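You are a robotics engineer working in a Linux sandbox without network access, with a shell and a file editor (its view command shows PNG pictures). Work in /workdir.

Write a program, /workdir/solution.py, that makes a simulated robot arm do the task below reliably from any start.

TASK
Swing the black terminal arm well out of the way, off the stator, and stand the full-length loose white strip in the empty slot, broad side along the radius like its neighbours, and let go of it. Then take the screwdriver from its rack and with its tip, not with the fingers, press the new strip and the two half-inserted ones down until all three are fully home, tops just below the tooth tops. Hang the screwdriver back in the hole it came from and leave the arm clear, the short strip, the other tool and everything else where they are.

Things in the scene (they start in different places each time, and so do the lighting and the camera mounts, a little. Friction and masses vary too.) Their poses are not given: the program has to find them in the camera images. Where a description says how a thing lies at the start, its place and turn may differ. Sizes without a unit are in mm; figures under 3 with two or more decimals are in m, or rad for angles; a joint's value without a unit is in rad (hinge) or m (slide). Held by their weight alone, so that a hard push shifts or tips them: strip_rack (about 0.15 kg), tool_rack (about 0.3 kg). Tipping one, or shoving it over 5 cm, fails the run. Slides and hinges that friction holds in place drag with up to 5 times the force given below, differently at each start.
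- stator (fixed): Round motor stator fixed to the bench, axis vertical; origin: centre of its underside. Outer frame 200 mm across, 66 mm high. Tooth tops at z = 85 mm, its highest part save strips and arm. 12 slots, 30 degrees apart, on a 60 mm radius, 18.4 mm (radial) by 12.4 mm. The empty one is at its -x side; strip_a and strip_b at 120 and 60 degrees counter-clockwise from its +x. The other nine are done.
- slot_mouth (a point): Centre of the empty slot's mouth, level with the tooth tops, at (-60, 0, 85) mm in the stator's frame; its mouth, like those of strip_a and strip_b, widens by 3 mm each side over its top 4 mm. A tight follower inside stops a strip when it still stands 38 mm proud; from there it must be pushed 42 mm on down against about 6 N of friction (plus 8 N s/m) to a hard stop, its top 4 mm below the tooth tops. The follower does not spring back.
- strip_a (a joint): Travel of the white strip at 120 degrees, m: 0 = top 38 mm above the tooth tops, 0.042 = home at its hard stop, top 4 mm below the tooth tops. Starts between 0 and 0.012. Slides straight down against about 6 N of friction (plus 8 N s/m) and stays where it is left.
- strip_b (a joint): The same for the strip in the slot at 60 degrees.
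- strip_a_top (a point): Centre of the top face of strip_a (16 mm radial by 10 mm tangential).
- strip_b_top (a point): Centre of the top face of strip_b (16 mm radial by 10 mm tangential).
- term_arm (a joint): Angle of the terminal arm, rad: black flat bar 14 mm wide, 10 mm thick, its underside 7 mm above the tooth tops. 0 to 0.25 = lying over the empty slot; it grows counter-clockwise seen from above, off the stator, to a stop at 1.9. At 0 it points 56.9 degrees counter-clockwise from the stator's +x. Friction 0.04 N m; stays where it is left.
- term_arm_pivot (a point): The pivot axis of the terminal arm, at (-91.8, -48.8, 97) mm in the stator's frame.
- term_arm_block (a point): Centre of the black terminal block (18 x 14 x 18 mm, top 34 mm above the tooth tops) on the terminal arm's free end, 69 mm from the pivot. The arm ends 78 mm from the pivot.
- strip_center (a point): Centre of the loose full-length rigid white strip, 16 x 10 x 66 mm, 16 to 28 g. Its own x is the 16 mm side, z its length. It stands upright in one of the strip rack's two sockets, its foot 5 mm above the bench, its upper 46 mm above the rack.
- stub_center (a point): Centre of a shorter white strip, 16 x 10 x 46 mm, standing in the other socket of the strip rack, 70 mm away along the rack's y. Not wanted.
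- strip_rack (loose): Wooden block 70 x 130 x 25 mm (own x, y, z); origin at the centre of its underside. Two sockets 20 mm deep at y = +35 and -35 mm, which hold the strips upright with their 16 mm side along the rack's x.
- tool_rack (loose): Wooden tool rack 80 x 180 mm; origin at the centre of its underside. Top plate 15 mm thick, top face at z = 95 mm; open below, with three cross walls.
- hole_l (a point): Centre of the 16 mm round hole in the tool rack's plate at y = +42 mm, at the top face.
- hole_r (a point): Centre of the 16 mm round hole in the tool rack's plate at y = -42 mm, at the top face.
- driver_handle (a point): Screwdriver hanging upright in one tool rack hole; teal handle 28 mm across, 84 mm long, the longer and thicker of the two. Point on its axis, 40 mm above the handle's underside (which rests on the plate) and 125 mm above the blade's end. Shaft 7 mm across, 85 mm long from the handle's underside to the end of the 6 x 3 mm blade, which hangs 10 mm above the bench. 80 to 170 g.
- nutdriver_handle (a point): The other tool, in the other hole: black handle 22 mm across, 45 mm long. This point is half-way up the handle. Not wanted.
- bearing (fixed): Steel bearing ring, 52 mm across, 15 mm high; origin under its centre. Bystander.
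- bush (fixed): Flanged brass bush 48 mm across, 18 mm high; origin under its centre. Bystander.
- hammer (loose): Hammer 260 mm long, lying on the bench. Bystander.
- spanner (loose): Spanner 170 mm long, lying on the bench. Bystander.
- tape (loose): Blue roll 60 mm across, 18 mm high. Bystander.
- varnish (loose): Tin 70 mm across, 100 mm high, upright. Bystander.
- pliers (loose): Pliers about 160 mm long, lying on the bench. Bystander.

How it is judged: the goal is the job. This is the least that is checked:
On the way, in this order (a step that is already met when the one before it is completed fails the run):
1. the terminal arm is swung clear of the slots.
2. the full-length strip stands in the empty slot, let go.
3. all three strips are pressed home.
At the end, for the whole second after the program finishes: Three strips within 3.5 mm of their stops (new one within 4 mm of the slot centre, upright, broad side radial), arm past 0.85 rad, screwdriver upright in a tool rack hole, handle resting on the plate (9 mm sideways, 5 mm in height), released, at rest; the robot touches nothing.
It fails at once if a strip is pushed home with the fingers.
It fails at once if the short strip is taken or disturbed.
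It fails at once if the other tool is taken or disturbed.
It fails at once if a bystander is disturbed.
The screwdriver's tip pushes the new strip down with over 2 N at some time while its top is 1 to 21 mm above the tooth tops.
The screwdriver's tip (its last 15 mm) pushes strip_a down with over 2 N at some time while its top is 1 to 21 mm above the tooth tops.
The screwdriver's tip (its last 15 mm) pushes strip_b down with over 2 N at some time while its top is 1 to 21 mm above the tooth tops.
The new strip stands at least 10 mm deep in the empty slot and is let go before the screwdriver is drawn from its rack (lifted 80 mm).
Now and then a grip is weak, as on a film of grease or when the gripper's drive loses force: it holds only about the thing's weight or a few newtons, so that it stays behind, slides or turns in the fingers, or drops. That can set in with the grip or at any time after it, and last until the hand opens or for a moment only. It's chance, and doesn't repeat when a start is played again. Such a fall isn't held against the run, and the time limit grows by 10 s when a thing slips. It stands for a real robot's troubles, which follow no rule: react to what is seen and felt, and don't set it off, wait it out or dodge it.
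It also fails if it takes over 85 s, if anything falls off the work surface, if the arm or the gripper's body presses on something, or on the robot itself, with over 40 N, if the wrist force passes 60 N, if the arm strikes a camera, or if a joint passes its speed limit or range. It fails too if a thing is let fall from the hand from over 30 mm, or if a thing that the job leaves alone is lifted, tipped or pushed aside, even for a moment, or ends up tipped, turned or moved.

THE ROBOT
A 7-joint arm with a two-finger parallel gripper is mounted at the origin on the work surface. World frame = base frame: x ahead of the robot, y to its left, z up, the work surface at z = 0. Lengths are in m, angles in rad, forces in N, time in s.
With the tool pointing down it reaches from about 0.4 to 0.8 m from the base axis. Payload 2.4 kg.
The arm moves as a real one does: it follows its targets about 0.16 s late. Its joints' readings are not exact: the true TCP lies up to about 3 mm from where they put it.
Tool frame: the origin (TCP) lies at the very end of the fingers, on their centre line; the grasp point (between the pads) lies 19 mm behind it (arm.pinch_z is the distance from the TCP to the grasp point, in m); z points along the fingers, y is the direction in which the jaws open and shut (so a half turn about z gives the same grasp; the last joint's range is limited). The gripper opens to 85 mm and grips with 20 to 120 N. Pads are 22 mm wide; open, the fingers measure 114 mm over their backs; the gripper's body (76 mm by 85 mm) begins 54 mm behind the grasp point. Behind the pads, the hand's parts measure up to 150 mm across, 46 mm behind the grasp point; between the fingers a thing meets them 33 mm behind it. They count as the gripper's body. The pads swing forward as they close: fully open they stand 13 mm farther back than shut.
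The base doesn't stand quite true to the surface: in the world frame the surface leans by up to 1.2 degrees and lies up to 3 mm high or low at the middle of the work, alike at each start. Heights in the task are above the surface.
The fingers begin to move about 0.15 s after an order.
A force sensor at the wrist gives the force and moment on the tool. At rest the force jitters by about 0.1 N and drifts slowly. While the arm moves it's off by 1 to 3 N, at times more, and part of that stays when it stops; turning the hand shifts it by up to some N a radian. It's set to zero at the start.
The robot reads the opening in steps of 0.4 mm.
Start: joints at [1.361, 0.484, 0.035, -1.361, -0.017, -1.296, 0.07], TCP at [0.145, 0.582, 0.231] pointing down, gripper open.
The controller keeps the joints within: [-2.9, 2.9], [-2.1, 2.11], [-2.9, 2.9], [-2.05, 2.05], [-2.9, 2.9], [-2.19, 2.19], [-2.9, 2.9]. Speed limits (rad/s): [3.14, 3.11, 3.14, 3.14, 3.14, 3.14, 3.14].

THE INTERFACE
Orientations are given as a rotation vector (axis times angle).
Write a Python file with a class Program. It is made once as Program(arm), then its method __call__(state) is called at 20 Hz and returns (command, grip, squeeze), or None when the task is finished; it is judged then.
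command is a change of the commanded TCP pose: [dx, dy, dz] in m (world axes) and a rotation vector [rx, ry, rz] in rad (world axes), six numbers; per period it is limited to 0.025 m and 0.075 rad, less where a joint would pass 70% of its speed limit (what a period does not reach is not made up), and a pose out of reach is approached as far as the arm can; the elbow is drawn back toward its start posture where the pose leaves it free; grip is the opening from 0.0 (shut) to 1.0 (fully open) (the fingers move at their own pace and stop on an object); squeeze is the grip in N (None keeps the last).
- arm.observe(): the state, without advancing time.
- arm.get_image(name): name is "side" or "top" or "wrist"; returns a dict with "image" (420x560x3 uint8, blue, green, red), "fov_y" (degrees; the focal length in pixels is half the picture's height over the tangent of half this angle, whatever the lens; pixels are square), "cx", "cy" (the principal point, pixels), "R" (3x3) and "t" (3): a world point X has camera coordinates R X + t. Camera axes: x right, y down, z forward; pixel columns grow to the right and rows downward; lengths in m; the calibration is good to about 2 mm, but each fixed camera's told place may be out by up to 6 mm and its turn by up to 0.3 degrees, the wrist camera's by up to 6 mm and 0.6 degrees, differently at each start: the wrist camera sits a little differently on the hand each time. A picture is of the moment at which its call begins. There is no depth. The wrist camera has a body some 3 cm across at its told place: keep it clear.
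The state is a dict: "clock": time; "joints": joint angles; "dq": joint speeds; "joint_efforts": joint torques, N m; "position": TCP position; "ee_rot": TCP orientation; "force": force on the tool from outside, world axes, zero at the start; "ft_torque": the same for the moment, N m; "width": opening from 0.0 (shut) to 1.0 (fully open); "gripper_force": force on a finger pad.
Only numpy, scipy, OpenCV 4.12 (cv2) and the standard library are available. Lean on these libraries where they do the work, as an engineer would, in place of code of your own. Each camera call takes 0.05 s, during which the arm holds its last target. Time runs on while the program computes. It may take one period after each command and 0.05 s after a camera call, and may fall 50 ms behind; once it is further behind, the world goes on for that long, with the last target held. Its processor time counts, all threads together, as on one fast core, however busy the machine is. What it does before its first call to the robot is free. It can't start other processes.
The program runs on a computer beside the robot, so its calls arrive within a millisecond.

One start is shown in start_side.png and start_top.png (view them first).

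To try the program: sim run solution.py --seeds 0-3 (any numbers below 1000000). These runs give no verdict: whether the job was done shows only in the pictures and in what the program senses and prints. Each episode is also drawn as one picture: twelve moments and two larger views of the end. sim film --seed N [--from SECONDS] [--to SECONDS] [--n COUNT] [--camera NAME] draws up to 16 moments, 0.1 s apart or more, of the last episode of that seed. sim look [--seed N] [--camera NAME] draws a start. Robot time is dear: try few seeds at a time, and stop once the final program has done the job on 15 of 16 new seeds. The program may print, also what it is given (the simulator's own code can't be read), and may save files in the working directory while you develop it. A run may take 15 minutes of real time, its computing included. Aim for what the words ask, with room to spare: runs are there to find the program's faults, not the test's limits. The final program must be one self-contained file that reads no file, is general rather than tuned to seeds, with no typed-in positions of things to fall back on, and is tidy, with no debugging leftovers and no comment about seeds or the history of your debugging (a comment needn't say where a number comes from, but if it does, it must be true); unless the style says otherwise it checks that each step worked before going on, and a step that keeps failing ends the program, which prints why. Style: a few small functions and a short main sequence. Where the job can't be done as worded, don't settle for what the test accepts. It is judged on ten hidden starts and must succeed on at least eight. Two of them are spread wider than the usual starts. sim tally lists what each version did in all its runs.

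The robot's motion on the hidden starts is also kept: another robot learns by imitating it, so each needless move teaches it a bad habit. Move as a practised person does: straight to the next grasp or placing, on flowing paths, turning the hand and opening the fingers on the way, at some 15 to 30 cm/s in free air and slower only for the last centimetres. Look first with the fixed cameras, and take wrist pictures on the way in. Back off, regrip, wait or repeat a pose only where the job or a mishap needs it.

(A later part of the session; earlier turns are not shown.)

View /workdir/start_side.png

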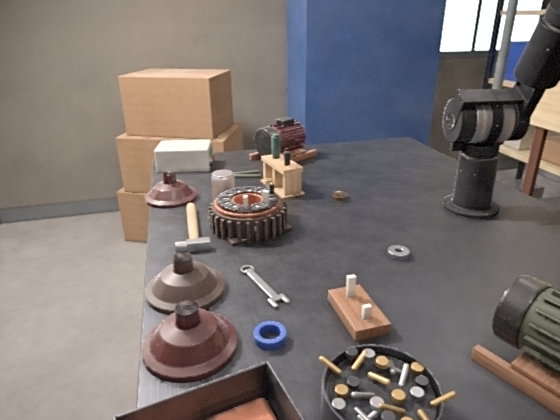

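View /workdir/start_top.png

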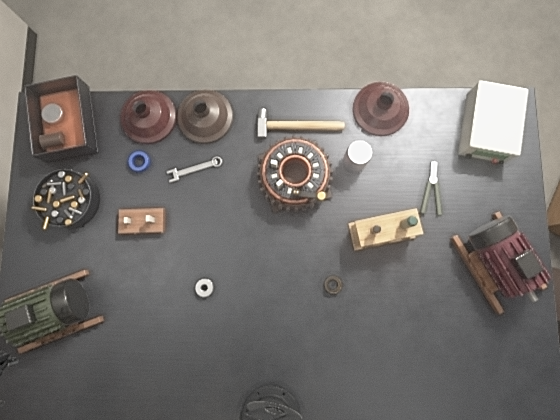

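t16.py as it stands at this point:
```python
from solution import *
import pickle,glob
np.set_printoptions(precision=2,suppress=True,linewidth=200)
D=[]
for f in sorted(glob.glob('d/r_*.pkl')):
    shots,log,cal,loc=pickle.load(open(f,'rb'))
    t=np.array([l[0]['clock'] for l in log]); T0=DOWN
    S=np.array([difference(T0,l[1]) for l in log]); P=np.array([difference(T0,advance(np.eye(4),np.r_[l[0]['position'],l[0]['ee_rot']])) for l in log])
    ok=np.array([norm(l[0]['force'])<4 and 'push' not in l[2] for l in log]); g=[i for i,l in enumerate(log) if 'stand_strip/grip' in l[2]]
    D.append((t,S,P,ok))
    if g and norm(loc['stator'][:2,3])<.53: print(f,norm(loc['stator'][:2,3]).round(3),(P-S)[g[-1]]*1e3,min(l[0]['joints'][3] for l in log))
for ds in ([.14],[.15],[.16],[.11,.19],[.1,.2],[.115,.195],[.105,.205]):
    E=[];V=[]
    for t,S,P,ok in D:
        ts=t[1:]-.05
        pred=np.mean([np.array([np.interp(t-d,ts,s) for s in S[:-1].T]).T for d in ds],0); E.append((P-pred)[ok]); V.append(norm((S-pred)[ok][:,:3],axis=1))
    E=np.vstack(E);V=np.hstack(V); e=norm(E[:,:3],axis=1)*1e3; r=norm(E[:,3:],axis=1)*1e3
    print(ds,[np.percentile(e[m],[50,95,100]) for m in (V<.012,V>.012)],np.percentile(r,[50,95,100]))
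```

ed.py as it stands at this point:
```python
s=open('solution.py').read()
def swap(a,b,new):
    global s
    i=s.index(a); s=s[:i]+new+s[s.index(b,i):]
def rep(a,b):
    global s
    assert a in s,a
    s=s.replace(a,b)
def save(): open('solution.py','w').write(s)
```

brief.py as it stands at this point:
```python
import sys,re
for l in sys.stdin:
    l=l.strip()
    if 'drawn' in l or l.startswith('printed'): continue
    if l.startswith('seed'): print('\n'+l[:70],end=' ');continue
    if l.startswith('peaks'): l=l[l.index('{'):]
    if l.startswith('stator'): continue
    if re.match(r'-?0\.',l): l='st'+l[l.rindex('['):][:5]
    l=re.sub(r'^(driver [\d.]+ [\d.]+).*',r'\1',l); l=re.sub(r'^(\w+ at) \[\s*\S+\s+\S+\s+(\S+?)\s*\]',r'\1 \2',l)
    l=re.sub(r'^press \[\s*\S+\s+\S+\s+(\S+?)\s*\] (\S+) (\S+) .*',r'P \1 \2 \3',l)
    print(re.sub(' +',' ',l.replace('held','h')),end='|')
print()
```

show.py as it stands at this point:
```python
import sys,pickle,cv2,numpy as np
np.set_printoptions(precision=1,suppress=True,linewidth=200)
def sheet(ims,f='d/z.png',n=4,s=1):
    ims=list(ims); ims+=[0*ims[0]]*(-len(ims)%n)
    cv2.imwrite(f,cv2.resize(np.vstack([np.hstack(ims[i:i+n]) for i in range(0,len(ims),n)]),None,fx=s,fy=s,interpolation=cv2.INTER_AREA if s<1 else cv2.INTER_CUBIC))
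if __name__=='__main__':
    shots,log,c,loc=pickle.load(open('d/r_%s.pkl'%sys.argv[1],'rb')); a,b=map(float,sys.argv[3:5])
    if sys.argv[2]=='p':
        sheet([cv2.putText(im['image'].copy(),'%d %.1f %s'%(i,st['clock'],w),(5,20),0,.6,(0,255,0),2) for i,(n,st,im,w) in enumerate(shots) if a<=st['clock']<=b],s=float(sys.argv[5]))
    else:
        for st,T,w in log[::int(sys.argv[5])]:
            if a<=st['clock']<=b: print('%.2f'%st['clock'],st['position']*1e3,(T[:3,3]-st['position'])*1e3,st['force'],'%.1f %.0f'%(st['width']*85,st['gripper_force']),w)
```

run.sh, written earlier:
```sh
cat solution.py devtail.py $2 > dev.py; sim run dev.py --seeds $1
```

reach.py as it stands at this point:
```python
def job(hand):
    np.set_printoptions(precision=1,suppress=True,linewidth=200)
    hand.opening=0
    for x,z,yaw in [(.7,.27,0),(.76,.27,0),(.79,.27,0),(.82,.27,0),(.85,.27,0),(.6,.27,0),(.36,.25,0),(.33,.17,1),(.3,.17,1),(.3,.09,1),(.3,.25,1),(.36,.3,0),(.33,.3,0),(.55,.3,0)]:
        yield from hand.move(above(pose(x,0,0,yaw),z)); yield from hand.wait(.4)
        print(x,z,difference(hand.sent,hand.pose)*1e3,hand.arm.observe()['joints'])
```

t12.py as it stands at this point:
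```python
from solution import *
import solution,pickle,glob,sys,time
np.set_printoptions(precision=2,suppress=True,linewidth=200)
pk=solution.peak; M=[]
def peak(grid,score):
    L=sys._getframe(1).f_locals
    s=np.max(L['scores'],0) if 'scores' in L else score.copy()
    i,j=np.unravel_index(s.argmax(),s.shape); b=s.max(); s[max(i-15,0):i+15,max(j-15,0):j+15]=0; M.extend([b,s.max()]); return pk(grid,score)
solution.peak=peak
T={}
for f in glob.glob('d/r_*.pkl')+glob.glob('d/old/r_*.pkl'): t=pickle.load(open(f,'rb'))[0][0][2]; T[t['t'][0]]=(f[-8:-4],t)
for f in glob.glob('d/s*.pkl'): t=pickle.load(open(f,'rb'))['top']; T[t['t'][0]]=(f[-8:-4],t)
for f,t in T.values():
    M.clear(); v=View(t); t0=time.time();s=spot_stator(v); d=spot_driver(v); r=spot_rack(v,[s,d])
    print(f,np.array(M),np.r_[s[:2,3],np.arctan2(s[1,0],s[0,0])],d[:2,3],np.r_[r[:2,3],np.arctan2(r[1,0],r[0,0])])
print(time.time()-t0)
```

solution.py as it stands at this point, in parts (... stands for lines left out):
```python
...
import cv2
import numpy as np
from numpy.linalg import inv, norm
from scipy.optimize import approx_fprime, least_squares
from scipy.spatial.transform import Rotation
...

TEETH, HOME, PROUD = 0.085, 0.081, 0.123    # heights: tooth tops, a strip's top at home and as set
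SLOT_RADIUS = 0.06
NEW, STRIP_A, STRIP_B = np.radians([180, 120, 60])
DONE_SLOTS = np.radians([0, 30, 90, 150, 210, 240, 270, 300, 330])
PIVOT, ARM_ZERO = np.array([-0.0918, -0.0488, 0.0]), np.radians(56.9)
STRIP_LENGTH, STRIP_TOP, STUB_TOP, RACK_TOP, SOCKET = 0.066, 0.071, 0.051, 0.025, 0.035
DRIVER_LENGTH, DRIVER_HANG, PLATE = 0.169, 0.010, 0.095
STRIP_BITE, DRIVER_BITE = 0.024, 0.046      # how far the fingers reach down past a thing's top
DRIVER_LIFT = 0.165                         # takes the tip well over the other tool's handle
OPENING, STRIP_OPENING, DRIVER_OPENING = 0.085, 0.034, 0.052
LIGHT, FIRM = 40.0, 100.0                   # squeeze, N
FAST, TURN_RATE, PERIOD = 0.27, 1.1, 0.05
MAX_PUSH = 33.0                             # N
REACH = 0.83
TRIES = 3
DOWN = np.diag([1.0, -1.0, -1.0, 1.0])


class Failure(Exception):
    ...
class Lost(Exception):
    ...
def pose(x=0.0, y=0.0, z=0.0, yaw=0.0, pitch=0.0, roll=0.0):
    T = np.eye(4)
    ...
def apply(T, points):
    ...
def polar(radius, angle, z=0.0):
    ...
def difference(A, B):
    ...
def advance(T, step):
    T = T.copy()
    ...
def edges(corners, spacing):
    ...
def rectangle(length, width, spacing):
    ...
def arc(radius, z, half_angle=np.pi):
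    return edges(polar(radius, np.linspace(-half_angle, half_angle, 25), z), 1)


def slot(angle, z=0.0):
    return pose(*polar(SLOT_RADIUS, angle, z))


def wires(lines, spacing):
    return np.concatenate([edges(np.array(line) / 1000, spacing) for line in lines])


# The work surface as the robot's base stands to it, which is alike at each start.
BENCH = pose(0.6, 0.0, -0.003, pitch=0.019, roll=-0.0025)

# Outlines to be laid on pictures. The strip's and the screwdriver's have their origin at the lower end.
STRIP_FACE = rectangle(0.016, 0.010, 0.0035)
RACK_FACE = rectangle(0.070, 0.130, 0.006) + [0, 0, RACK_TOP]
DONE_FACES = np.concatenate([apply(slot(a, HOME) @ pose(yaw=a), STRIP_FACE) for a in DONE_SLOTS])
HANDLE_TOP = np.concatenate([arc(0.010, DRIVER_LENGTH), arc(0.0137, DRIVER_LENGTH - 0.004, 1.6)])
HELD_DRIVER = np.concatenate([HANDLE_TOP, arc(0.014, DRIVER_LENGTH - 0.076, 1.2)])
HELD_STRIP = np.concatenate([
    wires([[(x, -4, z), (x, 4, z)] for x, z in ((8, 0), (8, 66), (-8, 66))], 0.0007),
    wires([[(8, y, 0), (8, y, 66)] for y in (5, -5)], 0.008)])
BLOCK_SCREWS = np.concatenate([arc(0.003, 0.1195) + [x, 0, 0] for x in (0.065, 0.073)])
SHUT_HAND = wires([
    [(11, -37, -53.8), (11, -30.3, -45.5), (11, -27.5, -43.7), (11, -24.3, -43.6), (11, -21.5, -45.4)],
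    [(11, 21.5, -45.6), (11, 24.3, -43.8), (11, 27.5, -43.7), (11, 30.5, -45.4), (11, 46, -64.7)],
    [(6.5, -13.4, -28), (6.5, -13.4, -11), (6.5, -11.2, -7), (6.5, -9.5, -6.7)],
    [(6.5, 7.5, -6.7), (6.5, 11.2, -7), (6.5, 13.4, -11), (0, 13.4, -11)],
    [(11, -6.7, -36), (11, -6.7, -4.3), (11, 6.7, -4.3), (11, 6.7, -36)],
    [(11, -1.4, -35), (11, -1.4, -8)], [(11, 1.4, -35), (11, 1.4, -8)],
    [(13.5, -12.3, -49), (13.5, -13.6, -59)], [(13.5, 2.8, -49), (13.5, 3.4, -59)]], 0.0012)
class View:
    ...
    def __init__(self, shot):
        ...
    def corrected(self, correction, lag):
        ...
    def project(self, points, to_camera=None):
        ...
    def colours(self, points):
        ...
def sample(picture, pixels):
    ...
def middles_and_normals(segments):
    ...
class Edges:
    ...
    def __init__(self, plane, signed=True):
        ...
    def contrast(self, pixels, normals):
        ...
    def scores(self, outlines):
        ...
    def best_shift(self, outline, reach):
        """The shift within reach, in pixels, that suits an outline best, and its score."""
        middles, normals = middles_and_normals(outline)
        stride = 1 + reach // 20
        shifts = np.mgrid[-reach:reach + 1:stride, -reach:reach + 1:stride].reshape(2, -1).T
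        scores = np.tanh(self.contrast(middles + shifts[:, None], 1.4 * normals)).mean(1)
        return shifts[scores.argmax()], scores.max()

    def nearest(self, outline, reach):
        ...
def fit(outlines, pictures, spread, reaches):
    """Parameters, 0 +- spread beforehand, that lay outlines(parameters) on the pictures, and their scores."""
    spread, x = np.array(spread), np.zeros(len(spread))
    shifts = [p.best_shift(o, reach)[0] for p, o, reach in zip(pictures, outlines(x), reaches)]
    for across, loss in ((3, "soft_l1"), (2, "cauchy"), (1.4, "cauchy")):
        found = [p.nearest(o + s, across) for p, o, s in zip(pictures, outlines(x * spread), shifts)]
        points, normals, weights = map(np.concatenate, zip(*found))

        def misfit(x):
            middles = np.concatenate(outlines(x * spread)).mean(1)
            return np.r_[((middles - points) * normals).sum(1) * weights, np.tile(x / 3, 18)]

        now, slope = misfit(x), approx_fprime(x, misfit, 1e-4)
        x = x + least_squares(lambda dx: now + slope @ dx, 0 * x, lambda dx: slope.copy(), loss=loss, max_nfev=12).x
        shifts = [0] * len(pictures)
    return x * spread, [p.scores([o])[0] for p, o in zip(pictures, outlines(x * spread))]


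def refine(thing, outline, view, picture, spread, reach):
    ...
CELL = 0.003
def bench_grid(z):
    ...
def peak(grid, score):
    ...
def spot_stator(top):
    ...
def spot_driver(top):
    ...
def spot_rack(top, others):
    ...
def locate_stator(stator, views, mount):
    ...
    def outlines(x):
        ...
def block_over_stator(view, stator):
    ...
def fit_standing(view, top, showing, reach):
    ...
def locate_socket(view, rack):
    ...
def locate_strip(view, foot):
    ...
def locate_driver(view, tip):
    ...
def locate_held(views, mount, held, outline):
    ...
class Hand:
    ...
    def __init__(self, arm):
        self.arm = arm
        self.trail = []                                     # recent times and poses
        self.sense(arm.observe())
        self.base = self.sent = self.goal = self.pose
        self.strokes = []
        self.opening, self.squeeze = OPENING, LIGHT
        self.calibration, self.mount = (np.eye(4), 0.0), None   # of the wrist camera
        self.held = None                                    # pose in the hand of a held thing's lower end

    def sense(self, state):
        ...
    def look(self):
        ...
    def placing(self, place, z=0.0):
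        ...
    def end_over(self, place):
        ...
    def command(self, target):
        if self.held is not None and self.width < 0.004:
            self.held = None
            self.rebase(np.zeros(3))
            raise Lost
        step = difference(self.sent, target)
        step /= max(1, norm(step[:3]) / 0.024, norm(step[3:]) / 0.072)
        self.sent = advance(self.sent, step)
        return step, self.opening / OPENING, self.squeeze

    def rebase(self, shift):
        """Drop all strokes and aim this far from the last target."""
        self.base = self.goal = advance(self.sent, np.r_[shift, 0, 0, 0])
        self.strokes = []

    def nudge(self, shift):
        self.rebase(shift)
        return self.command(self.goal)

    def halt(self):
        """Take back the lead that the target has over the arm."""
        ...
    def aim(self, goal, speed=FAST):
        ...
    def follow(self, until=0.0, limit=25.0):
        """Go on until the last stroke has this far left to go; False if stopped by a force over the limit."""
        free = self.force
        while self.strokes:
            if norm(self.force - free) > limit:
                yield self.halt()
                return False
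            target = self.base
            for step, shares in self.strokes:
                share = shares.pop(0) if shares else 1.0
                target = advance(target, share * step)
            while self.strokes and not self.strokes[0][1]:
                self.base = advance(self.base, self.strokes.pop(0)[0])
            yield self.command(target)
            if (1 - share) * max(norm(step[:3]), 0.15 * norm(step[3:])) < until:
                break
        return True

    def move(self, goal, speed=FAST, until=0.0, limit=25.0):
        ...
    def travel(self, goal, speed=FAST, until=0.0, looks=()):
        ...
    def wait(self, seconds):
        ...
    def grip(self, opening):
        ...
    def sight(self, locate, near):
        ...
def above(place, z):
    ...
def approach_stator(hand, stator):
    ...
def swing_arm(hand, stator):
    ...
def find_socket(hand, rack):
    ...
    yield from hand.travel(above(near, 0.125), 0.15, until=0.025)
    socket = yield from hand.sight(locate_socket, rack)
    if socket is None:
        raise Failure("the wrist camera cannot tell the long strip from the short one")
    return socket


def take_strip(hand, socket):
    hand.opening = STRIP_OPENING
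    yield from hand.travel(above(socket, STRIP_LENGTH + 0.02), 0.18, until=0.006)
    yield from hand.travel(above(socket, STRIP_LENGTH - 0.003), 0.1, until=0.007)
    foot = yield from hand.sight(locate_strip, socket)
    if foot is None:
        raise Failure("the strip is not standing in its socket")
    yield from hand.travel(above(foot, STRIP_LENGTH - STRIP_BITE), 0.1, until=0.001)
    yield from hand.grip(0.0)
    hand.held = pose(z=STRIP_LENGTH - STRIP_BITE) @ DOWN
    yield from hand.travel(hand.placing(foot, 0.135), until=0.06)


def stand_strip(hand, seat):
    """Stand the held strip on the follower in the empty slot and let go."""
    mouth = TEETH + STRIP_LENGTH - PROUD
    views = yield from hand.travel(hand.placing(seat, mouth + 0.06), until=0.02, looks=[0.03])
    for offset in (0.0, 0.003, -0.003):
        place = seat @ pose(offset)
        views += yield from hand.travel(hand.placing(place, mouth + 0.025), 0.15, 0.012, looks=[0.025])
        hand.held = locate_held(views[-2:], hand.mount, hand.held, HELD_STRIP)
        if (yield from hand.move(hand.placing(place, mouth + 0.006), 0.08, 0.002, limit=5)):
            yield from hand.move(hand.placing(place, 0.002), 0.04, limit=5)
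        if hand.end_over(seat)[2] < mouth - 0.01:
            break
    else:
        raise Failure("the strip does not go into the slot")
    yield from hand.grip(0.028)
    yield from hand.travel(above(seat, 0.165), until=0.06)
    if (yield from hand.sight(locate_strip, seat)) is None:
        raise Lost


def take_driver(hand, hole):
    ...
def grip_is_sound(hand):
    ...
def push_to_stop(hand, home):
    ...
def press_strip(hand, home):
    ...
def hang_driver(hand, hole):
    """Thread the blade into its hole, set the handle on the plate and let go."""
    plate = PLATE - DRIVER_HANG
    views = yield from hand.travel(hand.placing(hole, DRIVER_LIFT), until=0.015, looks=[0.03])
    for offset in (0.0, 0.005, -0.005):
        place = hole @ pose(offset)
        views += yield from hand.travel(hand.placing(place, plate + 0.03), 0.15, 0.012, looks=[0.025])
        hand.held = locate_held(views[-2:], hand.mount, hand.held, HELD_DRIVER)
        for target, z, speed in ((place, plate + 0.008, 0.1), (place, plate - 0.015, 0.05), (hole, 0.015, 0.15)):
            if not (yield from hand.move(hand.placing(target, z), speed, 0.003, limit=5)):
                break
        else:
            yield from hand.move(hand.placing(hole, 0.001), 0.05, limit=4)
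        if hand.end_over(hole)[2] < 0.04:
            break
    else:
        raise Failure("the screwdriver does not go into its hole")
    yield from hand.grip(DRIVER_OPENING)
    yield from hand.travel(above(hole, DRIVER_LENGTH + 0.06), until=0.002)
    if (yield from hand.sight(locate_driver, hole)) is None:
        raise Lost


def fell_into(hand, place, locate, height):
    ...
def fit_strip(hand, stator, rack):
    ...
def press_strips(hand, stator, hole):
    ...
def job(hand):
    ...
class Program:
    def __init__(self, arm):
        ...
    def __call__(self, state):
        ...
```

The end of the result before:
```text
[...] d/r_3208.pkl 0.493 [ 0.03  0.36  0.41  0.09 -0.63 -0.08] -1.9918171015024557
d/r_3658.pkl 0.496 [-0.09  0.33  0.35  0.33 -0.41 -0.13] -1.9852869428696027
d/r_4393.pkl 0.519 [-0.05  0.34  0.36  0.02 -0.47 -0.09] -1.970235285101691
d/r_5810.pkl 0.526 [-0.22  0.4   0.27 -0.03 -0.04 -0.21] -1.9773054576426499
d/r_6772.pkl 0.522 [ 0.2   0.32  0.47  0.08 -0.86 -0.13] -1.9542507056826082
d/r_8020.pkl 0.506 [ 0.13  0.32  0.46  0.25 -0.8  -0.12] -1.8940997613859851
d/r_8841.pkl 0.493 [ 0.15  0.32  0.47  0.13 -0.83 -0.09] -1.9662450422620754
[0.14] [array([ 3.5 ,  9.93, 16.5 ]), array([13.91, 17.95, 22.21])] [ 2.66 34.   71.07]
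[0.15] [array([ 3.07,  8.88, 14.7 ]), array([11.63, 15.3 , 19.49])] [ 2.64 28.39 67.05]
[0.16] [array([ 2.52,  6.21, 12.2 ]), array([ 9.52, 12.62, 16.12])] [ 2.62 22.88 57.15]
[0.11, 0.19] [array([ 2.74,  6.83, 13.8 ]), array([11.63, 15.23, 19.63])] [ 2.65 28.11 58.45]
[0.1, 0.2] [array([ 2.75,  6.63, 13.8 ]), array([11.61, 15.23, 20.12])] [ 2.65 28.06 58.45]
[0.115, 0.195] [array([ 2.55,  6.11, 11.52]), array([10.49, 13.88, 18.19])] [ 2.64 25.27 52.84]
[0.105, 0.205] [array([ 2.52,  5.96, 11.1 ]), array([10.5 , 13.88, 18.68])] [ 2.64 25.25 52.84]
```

```bash
cd /workdir; sed -i 's/^for ds in .*/for ds in ([.195],[.15,.24],[.14,.25],[.13,.26],[.13,.18,.28],[.12,.17,.3]):/' t16.py; python3 t16.py | tail -6
```

```text
[0.195] [array([1.  , 3.38, 6.71]), array([2.01, 4.57, 7.8 ])] [ 2.37  6.93 34.6 ]
[0.15, 0.24] [array([0.86, 2.34, 5.09]), array([2.04, 3.93, 6.91])] [ 2.37  6.66 22.85]
[0.14, 0.25] [array([0.8 , 2.14, 4.71]), array([2.05, 3.99, 7.4 ])] [ 2.39  6.6  21.97]
[0.13, 0.26] [array([0.76, 2.03, 3.88]), array([2.11, 4.15, 7.72])] [ 2.39  6.51 19.84]
[0.13, 0.18, 0.28] [array([0.74, 1.91, 3.54]), array([1.91, 3.74, 6.84])] [ 2.29  6.37 17.24]
[0.12, 0.17, 0.3] [array([0.76, 1.84, 4.94]), array([1.99, 4.21, 6.95])] [ 2.3   6.35 14.96]
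```

```bash
cd /workdir; cp dbg.py solution.py; python3 - <<'E'
from ed import *
rep('''        self.strokes = []
        self.opening, self.squeeze = OPENING''','''        self.strokes, self.targets = [], []                 # targets: recent times and what was sent
        self.opening, self.squeeze = OPENING''')
rep('''        self.sent = advance(self.sent, step)
        return step, self.opening / OPENING, self.squeeze
''','''        self.sent = advance(self.sent, step)
        self.targets = self.targets[-7:] + [(self.arm.observe()["clock"], self.sent)]
        return step, self.opening / OPENING, self.squeeze

    def make_up(self):
        """Make up for steps that the controller cut short: compare the arm with where its lag should put it."""
        if len(self.targets) < 8 or norm(self.force) > 4:
            return
        times, gaps = zip(*[(t, difference(T, self.pose)) for t, T in self.targets])
        error = np.array([np.interp(self.trail[-1][0] - LAGS, times, gap).mean() for gap in np.transpose(gaps)])
        if norm(gaps[-1][:3]) < 0.035 or norm(error[:3]) > 0.008 or norm(error[3:]) > 0.02:
            self.targets = [(t, advance(T, 0.12 * error)) for t, T in self.targets]
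            self.sent = self.targets[-1][1]
''')
rep('''            target = self.base
''','''            self.make_up()
            target = self.base
''')
rep("MAX_PUSH = 33.0","LAGS = np.array([0.13, 0.18, 0.28])         # the arm is near the mean of its targets of this long ago, s\nMAX_PUSH = 33.0")
rep("FAST, TURN_RATE, PERIOD = 0.27, 1.1, 0.05","FAST, TURN_RATE, PERIOD = 0.27, 1.1, 0.05   # m/s, rad/s, s")
rep('''    for offset in (0.0, 0.003, -0.003):
        place = seat @ pose(offset)
''','''    place = seat
    for offset in (0.0, 0.003, -0.003):
''')
rep("hand.held, HELD_STRIP)\n","hand.held, HELD_STRIP)\n        place = seat @ pose(offset)\n")
rep('''    for offset in (0.0, 0.005, -0.005):
        place = hole @ pose(offset)
''','''    place = hole
    for offset in (0.0, 0.005, -0.005):
''')
rep("        for target, z, speed in","        place = hole @ pose(offset)\n        for target, z, speed in")
rep("[2] < 0.04:","[2] < 0.028:")
rep('''that suits an outline best, and its score."""''','''that suits an outline best."""''')
rep("return shifts[scores.argmax()], scores.max()","return shifts[scores.argmax()]")
rep("p.best_shift(o, reach)[0]","p.best_shift(o, reach)")
rep('''        def misfit(x):
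''','''        def misfit(x):      # the prior is split into small terms, which the robust loss does not discount
''')
rep('''def wires(lines, spacing):
''','''def wires(lines, spacing):
    """Segments along polylines that are given in mm."""
''')
rep("SHUT_HAND = wires([\n","SHUT_HAND = wires([     # tool frame: outer links, finger backs, pads and their seam, inner links\n")
rep("DRIVER_LENGTH, DRIVER_HANG, PLATE = 0.169, 0.010, 0.095","DRIVER_LENGTH, DRIVER_HANG, PLATE = 0.169, 0.010, 0.095     # the last two: heights of its tip and the plate")
rep('''def take_strip(hand, socket):
''','''def take_strip(hand, socket):
    """Grip the strip by its broad sides and draw it from the rack."""
''')
save()
E
cp solution.py dbg.py; grep -v '#D$' dbg.py > solution.py; sed -i 's/cat solution.py/cat dbg.py/' run.sh
sed -i 's/(.7,.27,0),(.76,.27,0),//; s/(.85,.27,0),//; s/(.3,.25,1),(.36,.3,0),(.33,.3,0),//' reach.py; cat solution.py reach.py > probe2.py; sim run probe2.py --seeds 5; sh run.sh 50-52 | python3 brief.py
```

```text
seed 5: ran (14.4 s)
  peaks (forces smoothed over 0.04 s; joint_speed as a share of its limit): {'wrist_N': 1.41, 'joint_speed': 0.7}
  printed:
    0.79 0.27 [-3.6  1.1 -1.2  0.6  2.1  4.6] [ 0.   1.1  0.3 -0.1 -0.3 -1.9  0.1]
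    0.82 0.27 [-30.1  -2.3 -14.9   5.2  26.3   0.6] [-0.1  1.1  0.9 -0.3 -0.8 -1.9  0.1]
    0.6 0.27 [-4.8 -1.  -3.4  1.5  6.6 -1.8] [-0.3  0.4  0.6 -1.4 -0.2 -1.4  0.2]
    0.36 0.25 [-2.4  0.  -1.3  1.2  3.  -0.4] [-0.1 -0.1  0.2 -2.   0.  -1.2  0.1]
    0.33 0.17 [-0.8 -0.2 -0.5 -1.9  0.1  4.2] [ 0.9  0.2 -0.9 -2.   0.2 -1.  -1. ]
    0.3 0.17 [ 4.8 -0.8 -3.2 -1.6 10.4  0.4] [ 1.2  0.4 -1.3 -2.   0.4 -1.  -1.2]
    0.3 0.09 [  5.3  -2.1  22.9  -1.6  22.7 -15.5] [ 1.   1.3 -1.6 -2.   1.3 -1.5 -2.1]
    0.55 0.3 [ 1.4 -0.9  3.7  2.4  2.8 -4.4] [ 0.6  0.9 -1.3 -1.2  0.8 -1.6 -0.5]
seed 5 drawn, picture: /workdir/pics/film_72_5.png
1 run

seed 50: ran (32.21 s, 0.21 s of it while the program computed) {'wrist_N': 19.21, 'joint_speed': 0.27}|st[0.83|block 0.36|rack 0.89 [1.89 1.33]|strip 0.95 [ 1.3 -0.6]|h 0.79 0.79 [-1.1 0. -0. ]|strip at 0.0049 [ 0.4 0.2 -0.3]|strip 0.93 [-0.7 0.6]|driver 0.93 0.72|driver 0.83 0.68|h 0.34 0.34 [1.4 0. 1. ]|P 0.3 42.3 6.8,True,False|Strip home: the tip stopped +0.3 mm from home.|h 0.4 0.4 [ 1.4 0. -0. ]|P 0.2 39.7 12.7,True,False|Strip home: the tip stopped +0.2 mm from home.|h 0.39 0.39 [ 1.4 0. -0. ]|P 0.2 29.3 12.7,True,False|Strip home: the tip stopped +0.2 mm from home.|h 0.52 0.52 [1.4 0. 1. ]|driver at 0.0052 [ 0.4 0.4 -1.4]|driver 0.9 0.72|Done.|d/r_9946.pkl 30.8583 WEAK [] [] 0|
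seed 51: ran (34.45 s, 0.2 s of it while the program computed) {'wrist_N': 32.08, 'joint_speed': 0.26}|st[0.91|block 0.38|rack 0.94 [1.51 1.99]|strip 0.99 [ 0.1 -0.4]|h 0.72 0.72 [ 0. 0. -3.]|strip at 0.0048 [-0.1 0. -0.5]|strip 0.99 [-0.9 0.5]|driver 0.88 0.89|driver 0.83 0.79|h 0.65 0.64 [2.8 0. 2. ]|P -9. 51.7 6.4,True,True|Strip home: the tip stopped -9.0 mm from home.|h 0.62 0.52 [ 1.3 0. -7. ]|P -0.8 37.0 12.6,True,False|Strip home: the tip stopped -0.8 mm from home.|h 0.65 0.65 [ 0. 0. -0.]|P -0.9 29.8 12.5,True,False|Strip home: the tip stopped -0.9 mm from home.|h 0.66 0.66 [ 0. 0. -0.]|driver at 0.0052 [ 0. 0.2 -1.2]|driver 0.89 0.86|Done.|d/r_2958.pkl 33.1 WEAK [(21.1, 10, ['press_strip']), (21.1, 9, ['press_strip'])] [(21.8, 9, ['press_strip'])] 15|
seed 52: ran (31.84 s, 0.19 s of it while the program computed) {'wrist_N': 17.25, 'joint_speed': 0.22}|st[0.82|block 0.4|rack 0.95 [2. 1.4]|strip 0.9 [ 0.7 -1.2]|h 0.73 0.66 [-0.5 0. -4. ]|strip at 0.0049 [ 0.2 -0.2 -0.2]|strip 0.97 [-0.3 -0.2]|driver 0.88 0.71|driver 0.79 0.59|h 0.53 0.29 [ 0. 0. 14.]|P -1.9 40.6 6.2,True,False|Strip home: the tip stopped -1.9 mm from home.|h 0.59 0.59 [ 0. 0. -0.]|P -1.8 28.9 12.7,True,False|Strip home: the tip stopped -1.8 mm from home.|h 0.55 0.55 [ 0. 0. -0.]|P -1.9 40.8 13.1,True,False|Strip home: the tip stopped -1.9 mm from home.|h 0.67 0.67 [ 0. 0. -0.]|driver at 0.0051 [ 0.1 -0.1 -1.7]|driver 0.91 0.71|Done.|d/r_7669.pkl 30.4917 WEAK [(16.5, 17, ['take_driver']), (16.5, 5, ['take_driver'])] [(16.6, 3, ['take_driver'])] 4|3 run|
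```

```bash
cd /workdir; grep -c '#D' solution.py; awk 'length>120' solution.py; (sim run solution.py --seeds 100-107; sim run solution.py --seeds 108-115) | tee d/final.txt | python3 brief.py | sed 's/the tip stopped //g; s/ from home//g'; sim tally | tail -4
python3 - <<'E'
import glob,cv2,numpy as np
from show import sheet
F=[cv2.imread(glob.glob(f'pics/film_*_{s}.png')[0]) for s in range(100,116)]
sheet([cv2.putText(f[780:1030,690:1110].copy(),str(100+i),(5,20),0,.6,(0,255,0),2) for i,f in enumerate(F)],'d/z.png',4,1.15)
sheet([np.hstack([cv2.resize(f[520:650,970:1140],(255,195),interpolation=2),cv2.resize(f[675:,:600],(260,195),interpolation=3)]) for f in F],'d/f.png',4)
E
```

View /workdir/d/z.png

View /workdir/d/f.png

```text
0

seed 100: ran (31.9 s, 0.2 s of it while the program computed) {'wrist_N': 19.23, 'joint_speed': 0.32}|Strip home: +0.2 mm.|Strip home: +0.2 mm.|Strip home: +0.2 mm.|Done.|
seed 101: ran (31.74 s, 0.19 s of it while the program computed) {'wrist_N': 17.76, 'joint_speed': 0.25}|Strip home: -0.5 mm.|Strip home: -0.3 mm.|Strip home: -0.4 mm.|Done.|
seed 102: ran (32.04 s, 0.19 s of it while the program computed) {'wrist_N': 16.57, 'joint_speed': 0.29}|Strip home: -0.6 mm.|Strip home: -0.4 mm.|Strip home: -0.4 mm.|Done.|
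seed 103: ran (31.35 s, 0.2 s of it while the program computed) {'wrist_N': 19.72, 'joint_speed': 0.25}|Strip home: -0.0 mm.|Strip home: +0.0 mm.|Strip home: -0.0 mm.|Done.|
seed 104: ran (32.28 s, 0.13 s of it while the program computed) {'wrist_N': 20.46, 'joint_speed': 0.25}|The screwdriver slipped out of the fingers.|Strip home: -0.0 mm.|Strip home: -0.1 mm.|Strip home: -0.1 mm.|Done.|
seed 105: ran (32.47 s, 0.12 s of it while the program computed) {'wrist_N': 19.76, 'joint_speed': 0.31}|Strip home: -0.7 mm.|Strip home: -0.6 mm.|Strip home: -0.7 mm.|Done.|
seed 106: ran (30.88 s, 0.18 s of it while the program computed) {'wrist_N': 17.87, 'joint_speed': 0.26}|Strip home: -0.8 mm.|Strip home: -0.7 mm.|Strip home: -0.7 mm.|Done.|
seed 107: ran (33.7 s, 0.1 s of it while the program computed) {'wrist_N': 18.01, 'joint_speed': 0.22}|Strip home: -0.7 mm.|Strip home: -0.6 mm.|Strip home: -0.7 mm.|Done.|8 run|
seed 108: ran (34.92 s, 0.12 s of it while the program computed) {'wrist_N': 17.4, 'joint_speed': 0.26}|The strip slipped out of the fingers.|Strip home: -0.7 mm.|Strip home: -0.6 mm.|Strip home: -0.6 mm.|Done.|
seed 109: ran (31.56 s, 0.11 s of it while the program computed) {'wrist_N': 20.36, 'joint_speed': 0.32}|Strip home: +0.2 mm.|Strip home: +0.3 mm.|Strip home: +0.2 mm.|Done.|
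seed 110: ran (30.27 s, 0.12 s of it while the program computed) {'wrist_N': 19.52, 'joint_speed': 0.3}|Strip home: -0.0 mm.|Strip home: +0.1 mm.|Strip home: +0.1 mm.|Done.|
seed 111: ran (30.58 s, 0.18 s of it while the program computed) {'wrist_N': 18.56, 'joint_speed': 0.22}|Strip home: -1.0 mm.|Strip home: -0.9 mm.|Strip home: -1.0 mm.|Done.|
seed 112: ran (33.56 s, 0.11 s of it while the program computed) {'wrist_N': 17.74, 'joint_speed': 0.28}|Strip home: -0.5 mm.|Strip home: -1.0 mm.|Strip home: -1.2 mm.|Done.|
seed 113: ran (31.62 s, 0.12 s of it while the program computed) {'wrist_N': 18.31, 'joint_speed': 0.26}|Strip home: -0.4 mm.|Strip home: -0.4 mm.|Strip home: -0.5 mm.|Done.|
seed 114: ran (30.95 s, 0.1 s of it while the program computed) {'wrist_N': 19.0, 'joint_speed': 0.29}|Strip home: +0.1 mm.|Strip home: +0.5 mm.|Strip home: +0.2 mm.|Done.|
seed 115: ran (31.86 s, 0.16 s of it while the program computed) {'wrist_N': 18.61, 'joint_speed': 0.33}|Strip home: -0.2 mm.|Strip home: -0.1 mm.|Strip home: -0.1 mm.|Done.|8 run|
version 12, probe2.py: 1 runs, on seeds 5; peak wrist force 1 N, highest fall 0 mm, largest shift of a thing to be left alone 0 mm
version 13, probe2.py: 1 runs, on seeds 5; peak wrist force 1 N, highest fall 0 mm, largest shift of a thing to be left alone 0 mm
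version 14, dev.py: 3 runs, on seeds 50-52; peak wrist force 32 N, highest fall 1 mm, largest shift of a thing to be left alone 2 mm
version 15, solution.py as it stands: 16 runs, on seeds 100-115; peak wrist force 20 N, highest fall 0 mm, largest shift of a thing to be left alone 3 mm
```

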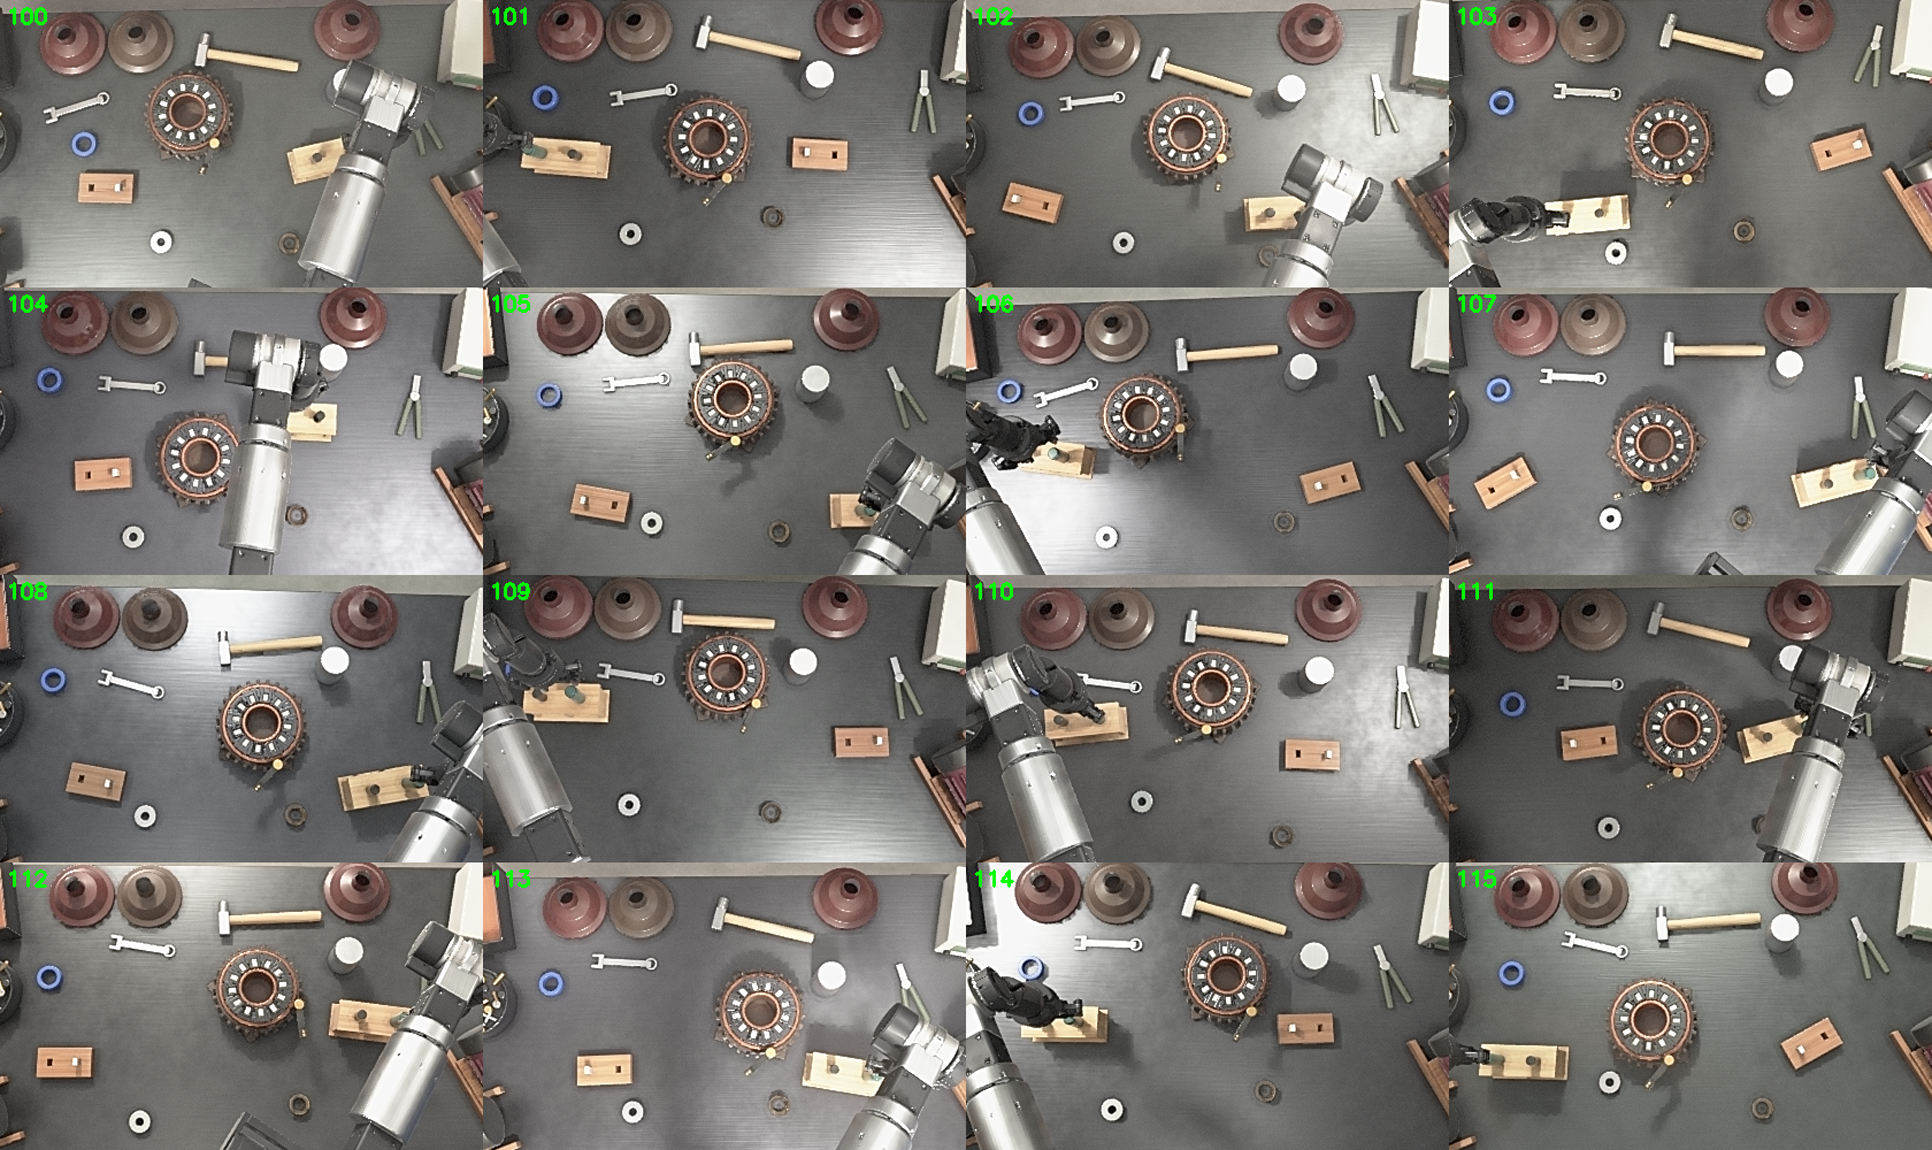

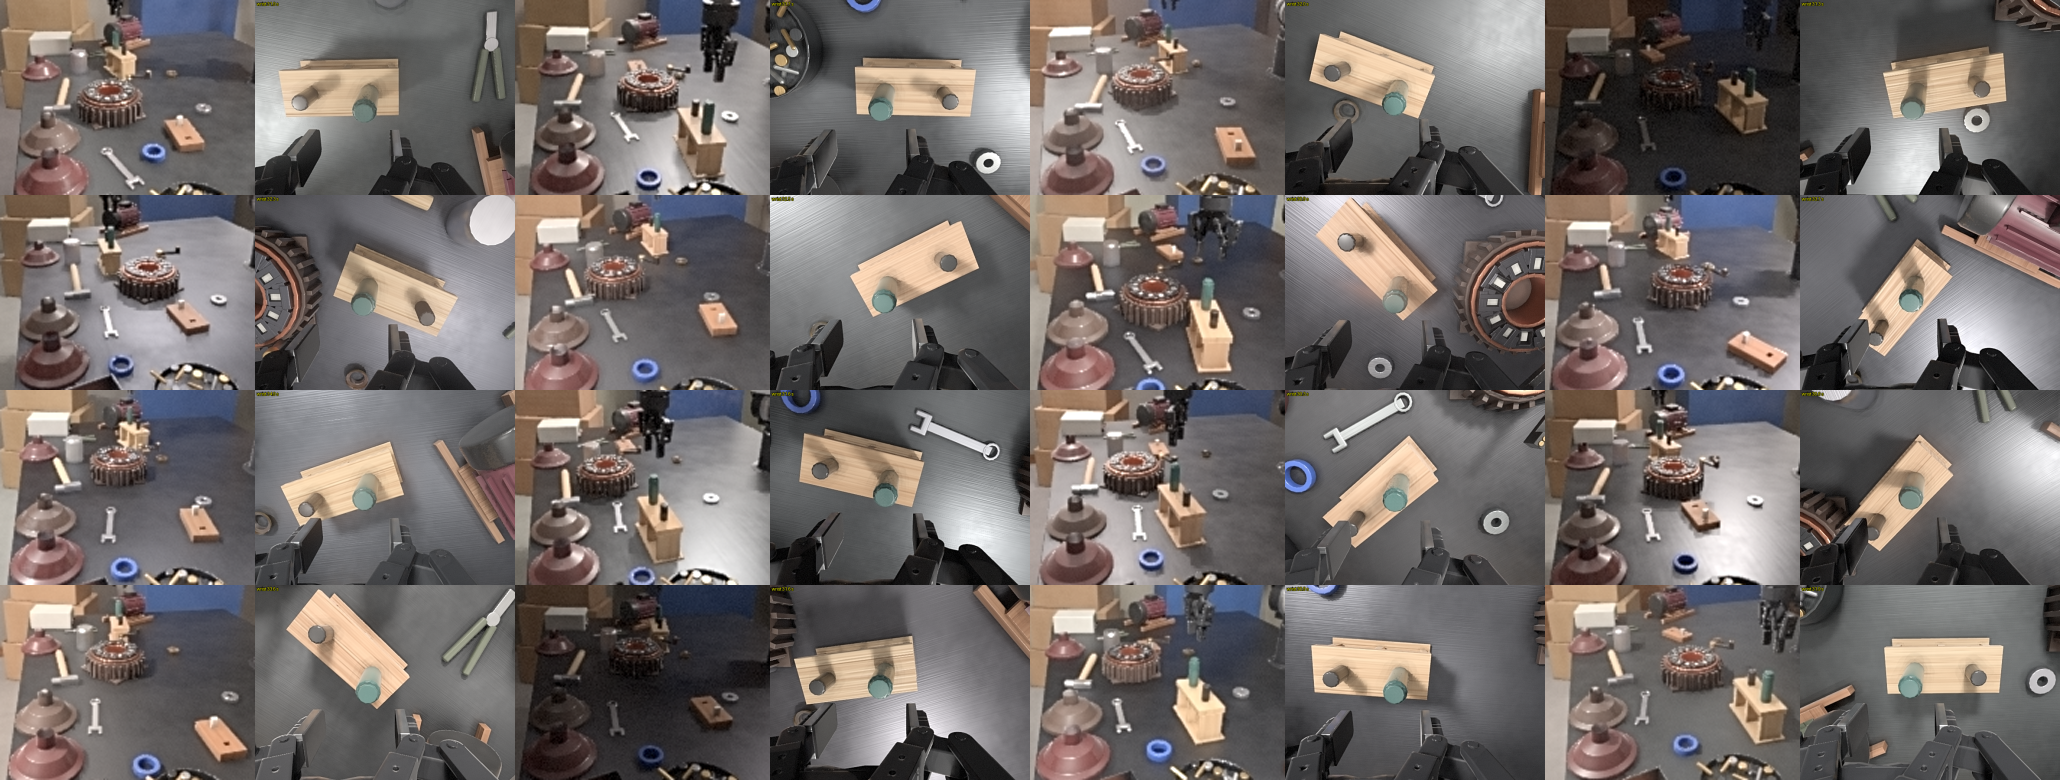

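```bash
cd /workdir; sim tally; grep -iE 'stopp|shift' d/final.txt | grep -v 'tip stopped'; python3 show.py 9946 l 9.0 10.6 1 | cut -c1-120
```

```text
versions 1-3: 11 runs
version 4, dev.py: 8 runs, on seeds 3-10; peak wrist force 62 N, highest fall 0 mm, largest shift of a thing to be left alone 10 mm
version 5, dev.py: 2 runs, on seeds 3,7; peak wrist force 1 N, highest fall 0 mm, largest shift of a thing to be left alone 0 mm
version 6, dev.py: 6 runs, on seeds 3,7,11-14; peak wrist force 31 N, highest fall 0 mm, largest shift of a thing to be left alone 3 mm
version 7, dev.py: 12 runs, on seeds 15-26; peak wrist force 38 N, highest fall 1 mm, largest shift of a thing to be left alone 3 mm
version 8, dev.py: 16 runs, on seeds 15,27-41; peak wrist force 23 N, highest fall 1 mm, largest shift of a thing to be left alone 24 mm
version 9, dev.py: 10 runs, on seeds 34,38,42-49; peak wrist force 22 N, highest fall 0 mm, largest shift of a thing to be left alone 2 mm
version 10, dev.py: 1 runs, on seeds 42; peak wrist force 43 N, highest fall 0 mm, largest shift of a thing to be left alone 2 mm
version 11, dev.py: 4 runs, on seeds 45-48; peak wrist force 32 N, highest fall 0 mm, largest shift of a thing to be left alone 2 mm
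version 12, probe2.py: 1 runs, on seeds 5; peak wrist force 1 N, highest fall 0 mm, largest shift of a thing to be left alone 0 mm
version 13, probe2.py: 1 runs, on seeds 5; peak wrist force 1 N, highest fall 0 mm, largest shift of a thing to be left alone 0 mm
version 14, dev.py: 3 runs, on seeds 50-52; peak wrist force 32 N, highest fall 1 mm, largest shift of a thing to be left alone 2 mm
version 15, solution.py as it stands: 16 runs, on seeds 100-115; peak wrist force 20 N, highest fall 0 mm, largest shift of a thing to be left alone 3 mm
9.01 [502.1 355.6  44.6] [0.1 0.6 0.6] [ 0.2  0.2 -0.2] 13.1 0 fit_strip/take_strip/grip/wait
9.06 [502.2 355.7  44.7] [0.1 0.5 0.5] [0.4 0.5 1.2] 9.2 42 fit_strip/take_strip/grip/wait
9.11 [502.2 355.7  44.7] [0.1 0.5 0.9] [0.7 0.2 3.3] 9.2 42 fit_strip/take_strip/travel/follow
9.16 [502.2 355.7  44.7] [0.1 0.5 2.5] [ 0.8 -0.   2.2] 9.2 42 fit_strip/take_strip/travel/follow
9.21 [502.1 355.7  44.7] [0.2 0.5 6.3] [0.7 0.2 2.2] 9.2 42 fit_strip/take_strip/travel/follow
9.26 [502.  355.7  44.7] [ 0.4  0.5 13. ] [0.7 0.2 2. ] 9.2 42 fit_strip/take_strip/travel/follow
9.31 [501.7 355.6  44.9] [ 1.   0.6 22.5] [ 0.2  0.4 -0.9] 9.2 42 fit_strip/take_strip/travel/follow
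9.36 [500.9 355.2  46.4] [ 2.   1.  32.9] [ 0.3  0.1 -1. ] 9.2 42 fit_strip/take_strip/travel/follow
9.41 [500.6 355.1  50.5] [ 2.5  1.2 42. ] [ 0.3 -0.2 -1.6] 9.2 42 fit_strip/take_strip/travel/follow
9.46 [500.8 355.2  57.6] [ 2.6  1.1 48.3] [-0.3 -0.1 -1.9] 9.2 42 fit_strip/take_strip/travel/follow
9.51 [501.3 355.5  67.5] [ 2.3  0.9 51.9] [ 0.   0.2 -1.6] 9.2 42 fit_strip/take_strip/travel/follow
9.56 [502.  355.9  79.4] [ 1.9  0.5 53.6] [ 0.2  0.3 -0.4] 9.2 42 fit_strip/take_strip/travel/follow
9.61 [502.7 356.3  92.4] [ 1.5 -0.2 53.7] [-0.4  0.8 -0.4] 9.2 42 fit_strip/stand_strip/travel/follow
9.66 [503.3 356.5 106. ] [ 1.3 -2.  52. ] [ 1.1 -0.3  0.1] 9.2 42 fit_strip/stand_strip/travel/follow
9.71 [503.9 356.5 119.6] [ 1.5 -5.9 48.1] [0.2 0.6 0.5] 9.2 42 fit_strip/stand_strip/travel/follow
9.76 [504.5 356.3 133.1] [  2.  -12.5  41.5] [ 0.2  1.2 -0. ] 9.2 42 fit_strip/stand_strip/travel/follow
9.81 [505.  355.7 145.8] [  3.  -21.6  32.7] [0.  0.8 0.5] 9.2 42 fit_strip/stand_strip/travel/follow
9.86 [505.5 354.1 157.1] [  4.2 -32.   23.1] [0.5 0.4 1. ] 9.2 42 fit_strip/stand_strip/travel/follow
9.91 [505.9 351.  166.3] [  5.6 -42.2  14.4] [-0.3  0.9  0.7] 9.2 42 fit_strip/stand_strip/travel/follow
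9.96 [506.9 345.  173.2] [  6.6 -49.8   7.6] [-0.   1.5  0.4] 9.2 42 fit_strip/stand_strip/travel/follow
10.01 [508.8 335.7 177.9] [  6.6 -54.1   3.1] [0.4 1.7 0.8] 9.2 42 fit_strip/stand_strip/travel/follow
10.06 [510.6 323.2 180.2] [  6.7 -55.3   1. ] [ 0.3  0.9 -0.6] 9.2 42 fit_strip/stand_strip/travel/follow
10.11 [511.9 308.8 181. ] [  7.3 -54.5   0.4] [-0.   0.2 -0.7] 9.2 42 fit_strip/stand_strip/travel/follow
10.16 [513.7 294.3 181.1] [  7.5 -53.6   0.4] [-0.3  0.1 -0.8] 9.2 42 fit_strip/stand_strip/travel/follow
10.21 [515.6 280.1 181.1] [  7.4 -53.1   0.5] [-0.   0.2 -0.8] 9.2 42 fit_strip/stand_strip/travel/follow
10.26 [517.7 266.3 181.3] [  7.3 -52.9   0.5] [-0.3  0.2 -1.1] 9.2 42 fit_strip/stand_strip/travel/follow
10.31 [519.7 252.6 181.6] [  7.2 -52.8   0.3] [ 0.1  0.6 -0.8] 9.2 42 fit_strip/stand_strip/travel/follow
10.36 [521.7 239.1 181.8] [  7.1 -52.9   0.2] [ 0.9 -0.  -0.4] 9.2 42 fit_strip/stand_strip/travel/follow
10.41 [523.6 225.4 182. ] [  7.2 -52.9   0.2] [ 0.9  0.5 -0.8] 9.2 42 fit_strip/stand_strip/travel/follow
10.46 [525.5 211.8 182.2] [  7.2 -52.8   0.2] [ 0.9  0.4 -0.8] 9.2 42 fit_strip/stand_strip/travel/follow
10.51 [527.4 198.1 182.3] [  7.3 -52.8   0.2] [0.1 1.  0.3] 9.2 42 fit_strip/stand_strip/travel/follow
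10.56 [529.2 184.5 182.5] [  7.3 -52.8   0.2] [ 0.4  0.1 -0.2] 9.2 42 fit_strip/stand_strip/travel/follow
```

```bash
cd /workdir; python3 - <<'E'
import pickle,re,numpy as np,glob,cv2,os
for k in re.findall(r'd/r_\d+\.pkl',open('d/o2.txt').read()):
    shots,log,c,loc=pickle.load(open(k,'rb'))
    P=np.array([l[0]['position'] for l in log if 'fit_strip' in l[2] or 'swing' in l[2]])
    print(k[4:8],round(np.linalg.norm(P[:,:2]-loc['driver'][:2,3],axis=1).min(),2),end=' | ')
f=sorted(glob.glob('pics/film_*_34.png'),key=os.path.getmtime)[0]; a=cv2.imread(f)[675:,600:]
b=cv2.resize(pickle.load(open('d/r_6772.pkl','rb'))[0][0][2]['image'],a.shape[1::-1]); cv2.imwrite('d/z.png',np.hstack([b,a]))
E
rm -f dev.py keep.py v1.py probe*.py; python3 -c "import solution"; grep -nE "open\(|pickle|seed" solution.py
```

View /workdir/d/z.png

```text
5493 0.23 | 8758 0.28 | 8841 0.27 | 8020 0.33 | 6366 0.14 | 2016 0.35 | 4393 0.32 | 6358 0.33 | 6772 0.22 | 6887 0.45 | 4987 0.17 | 3763 0.2 | 6006 0.29 | 6217 0.34 | 3208 0.46 | 2088 0.28 |
```

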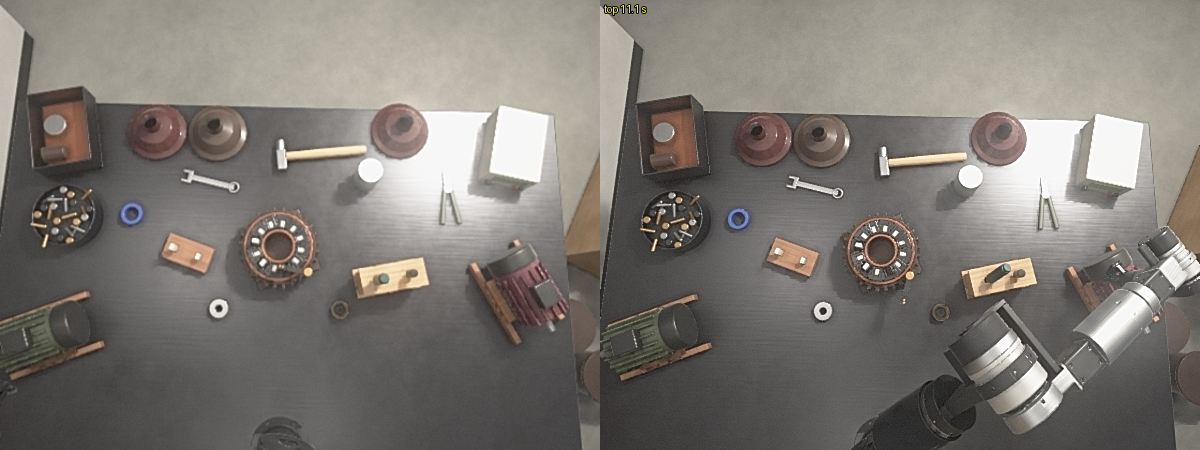

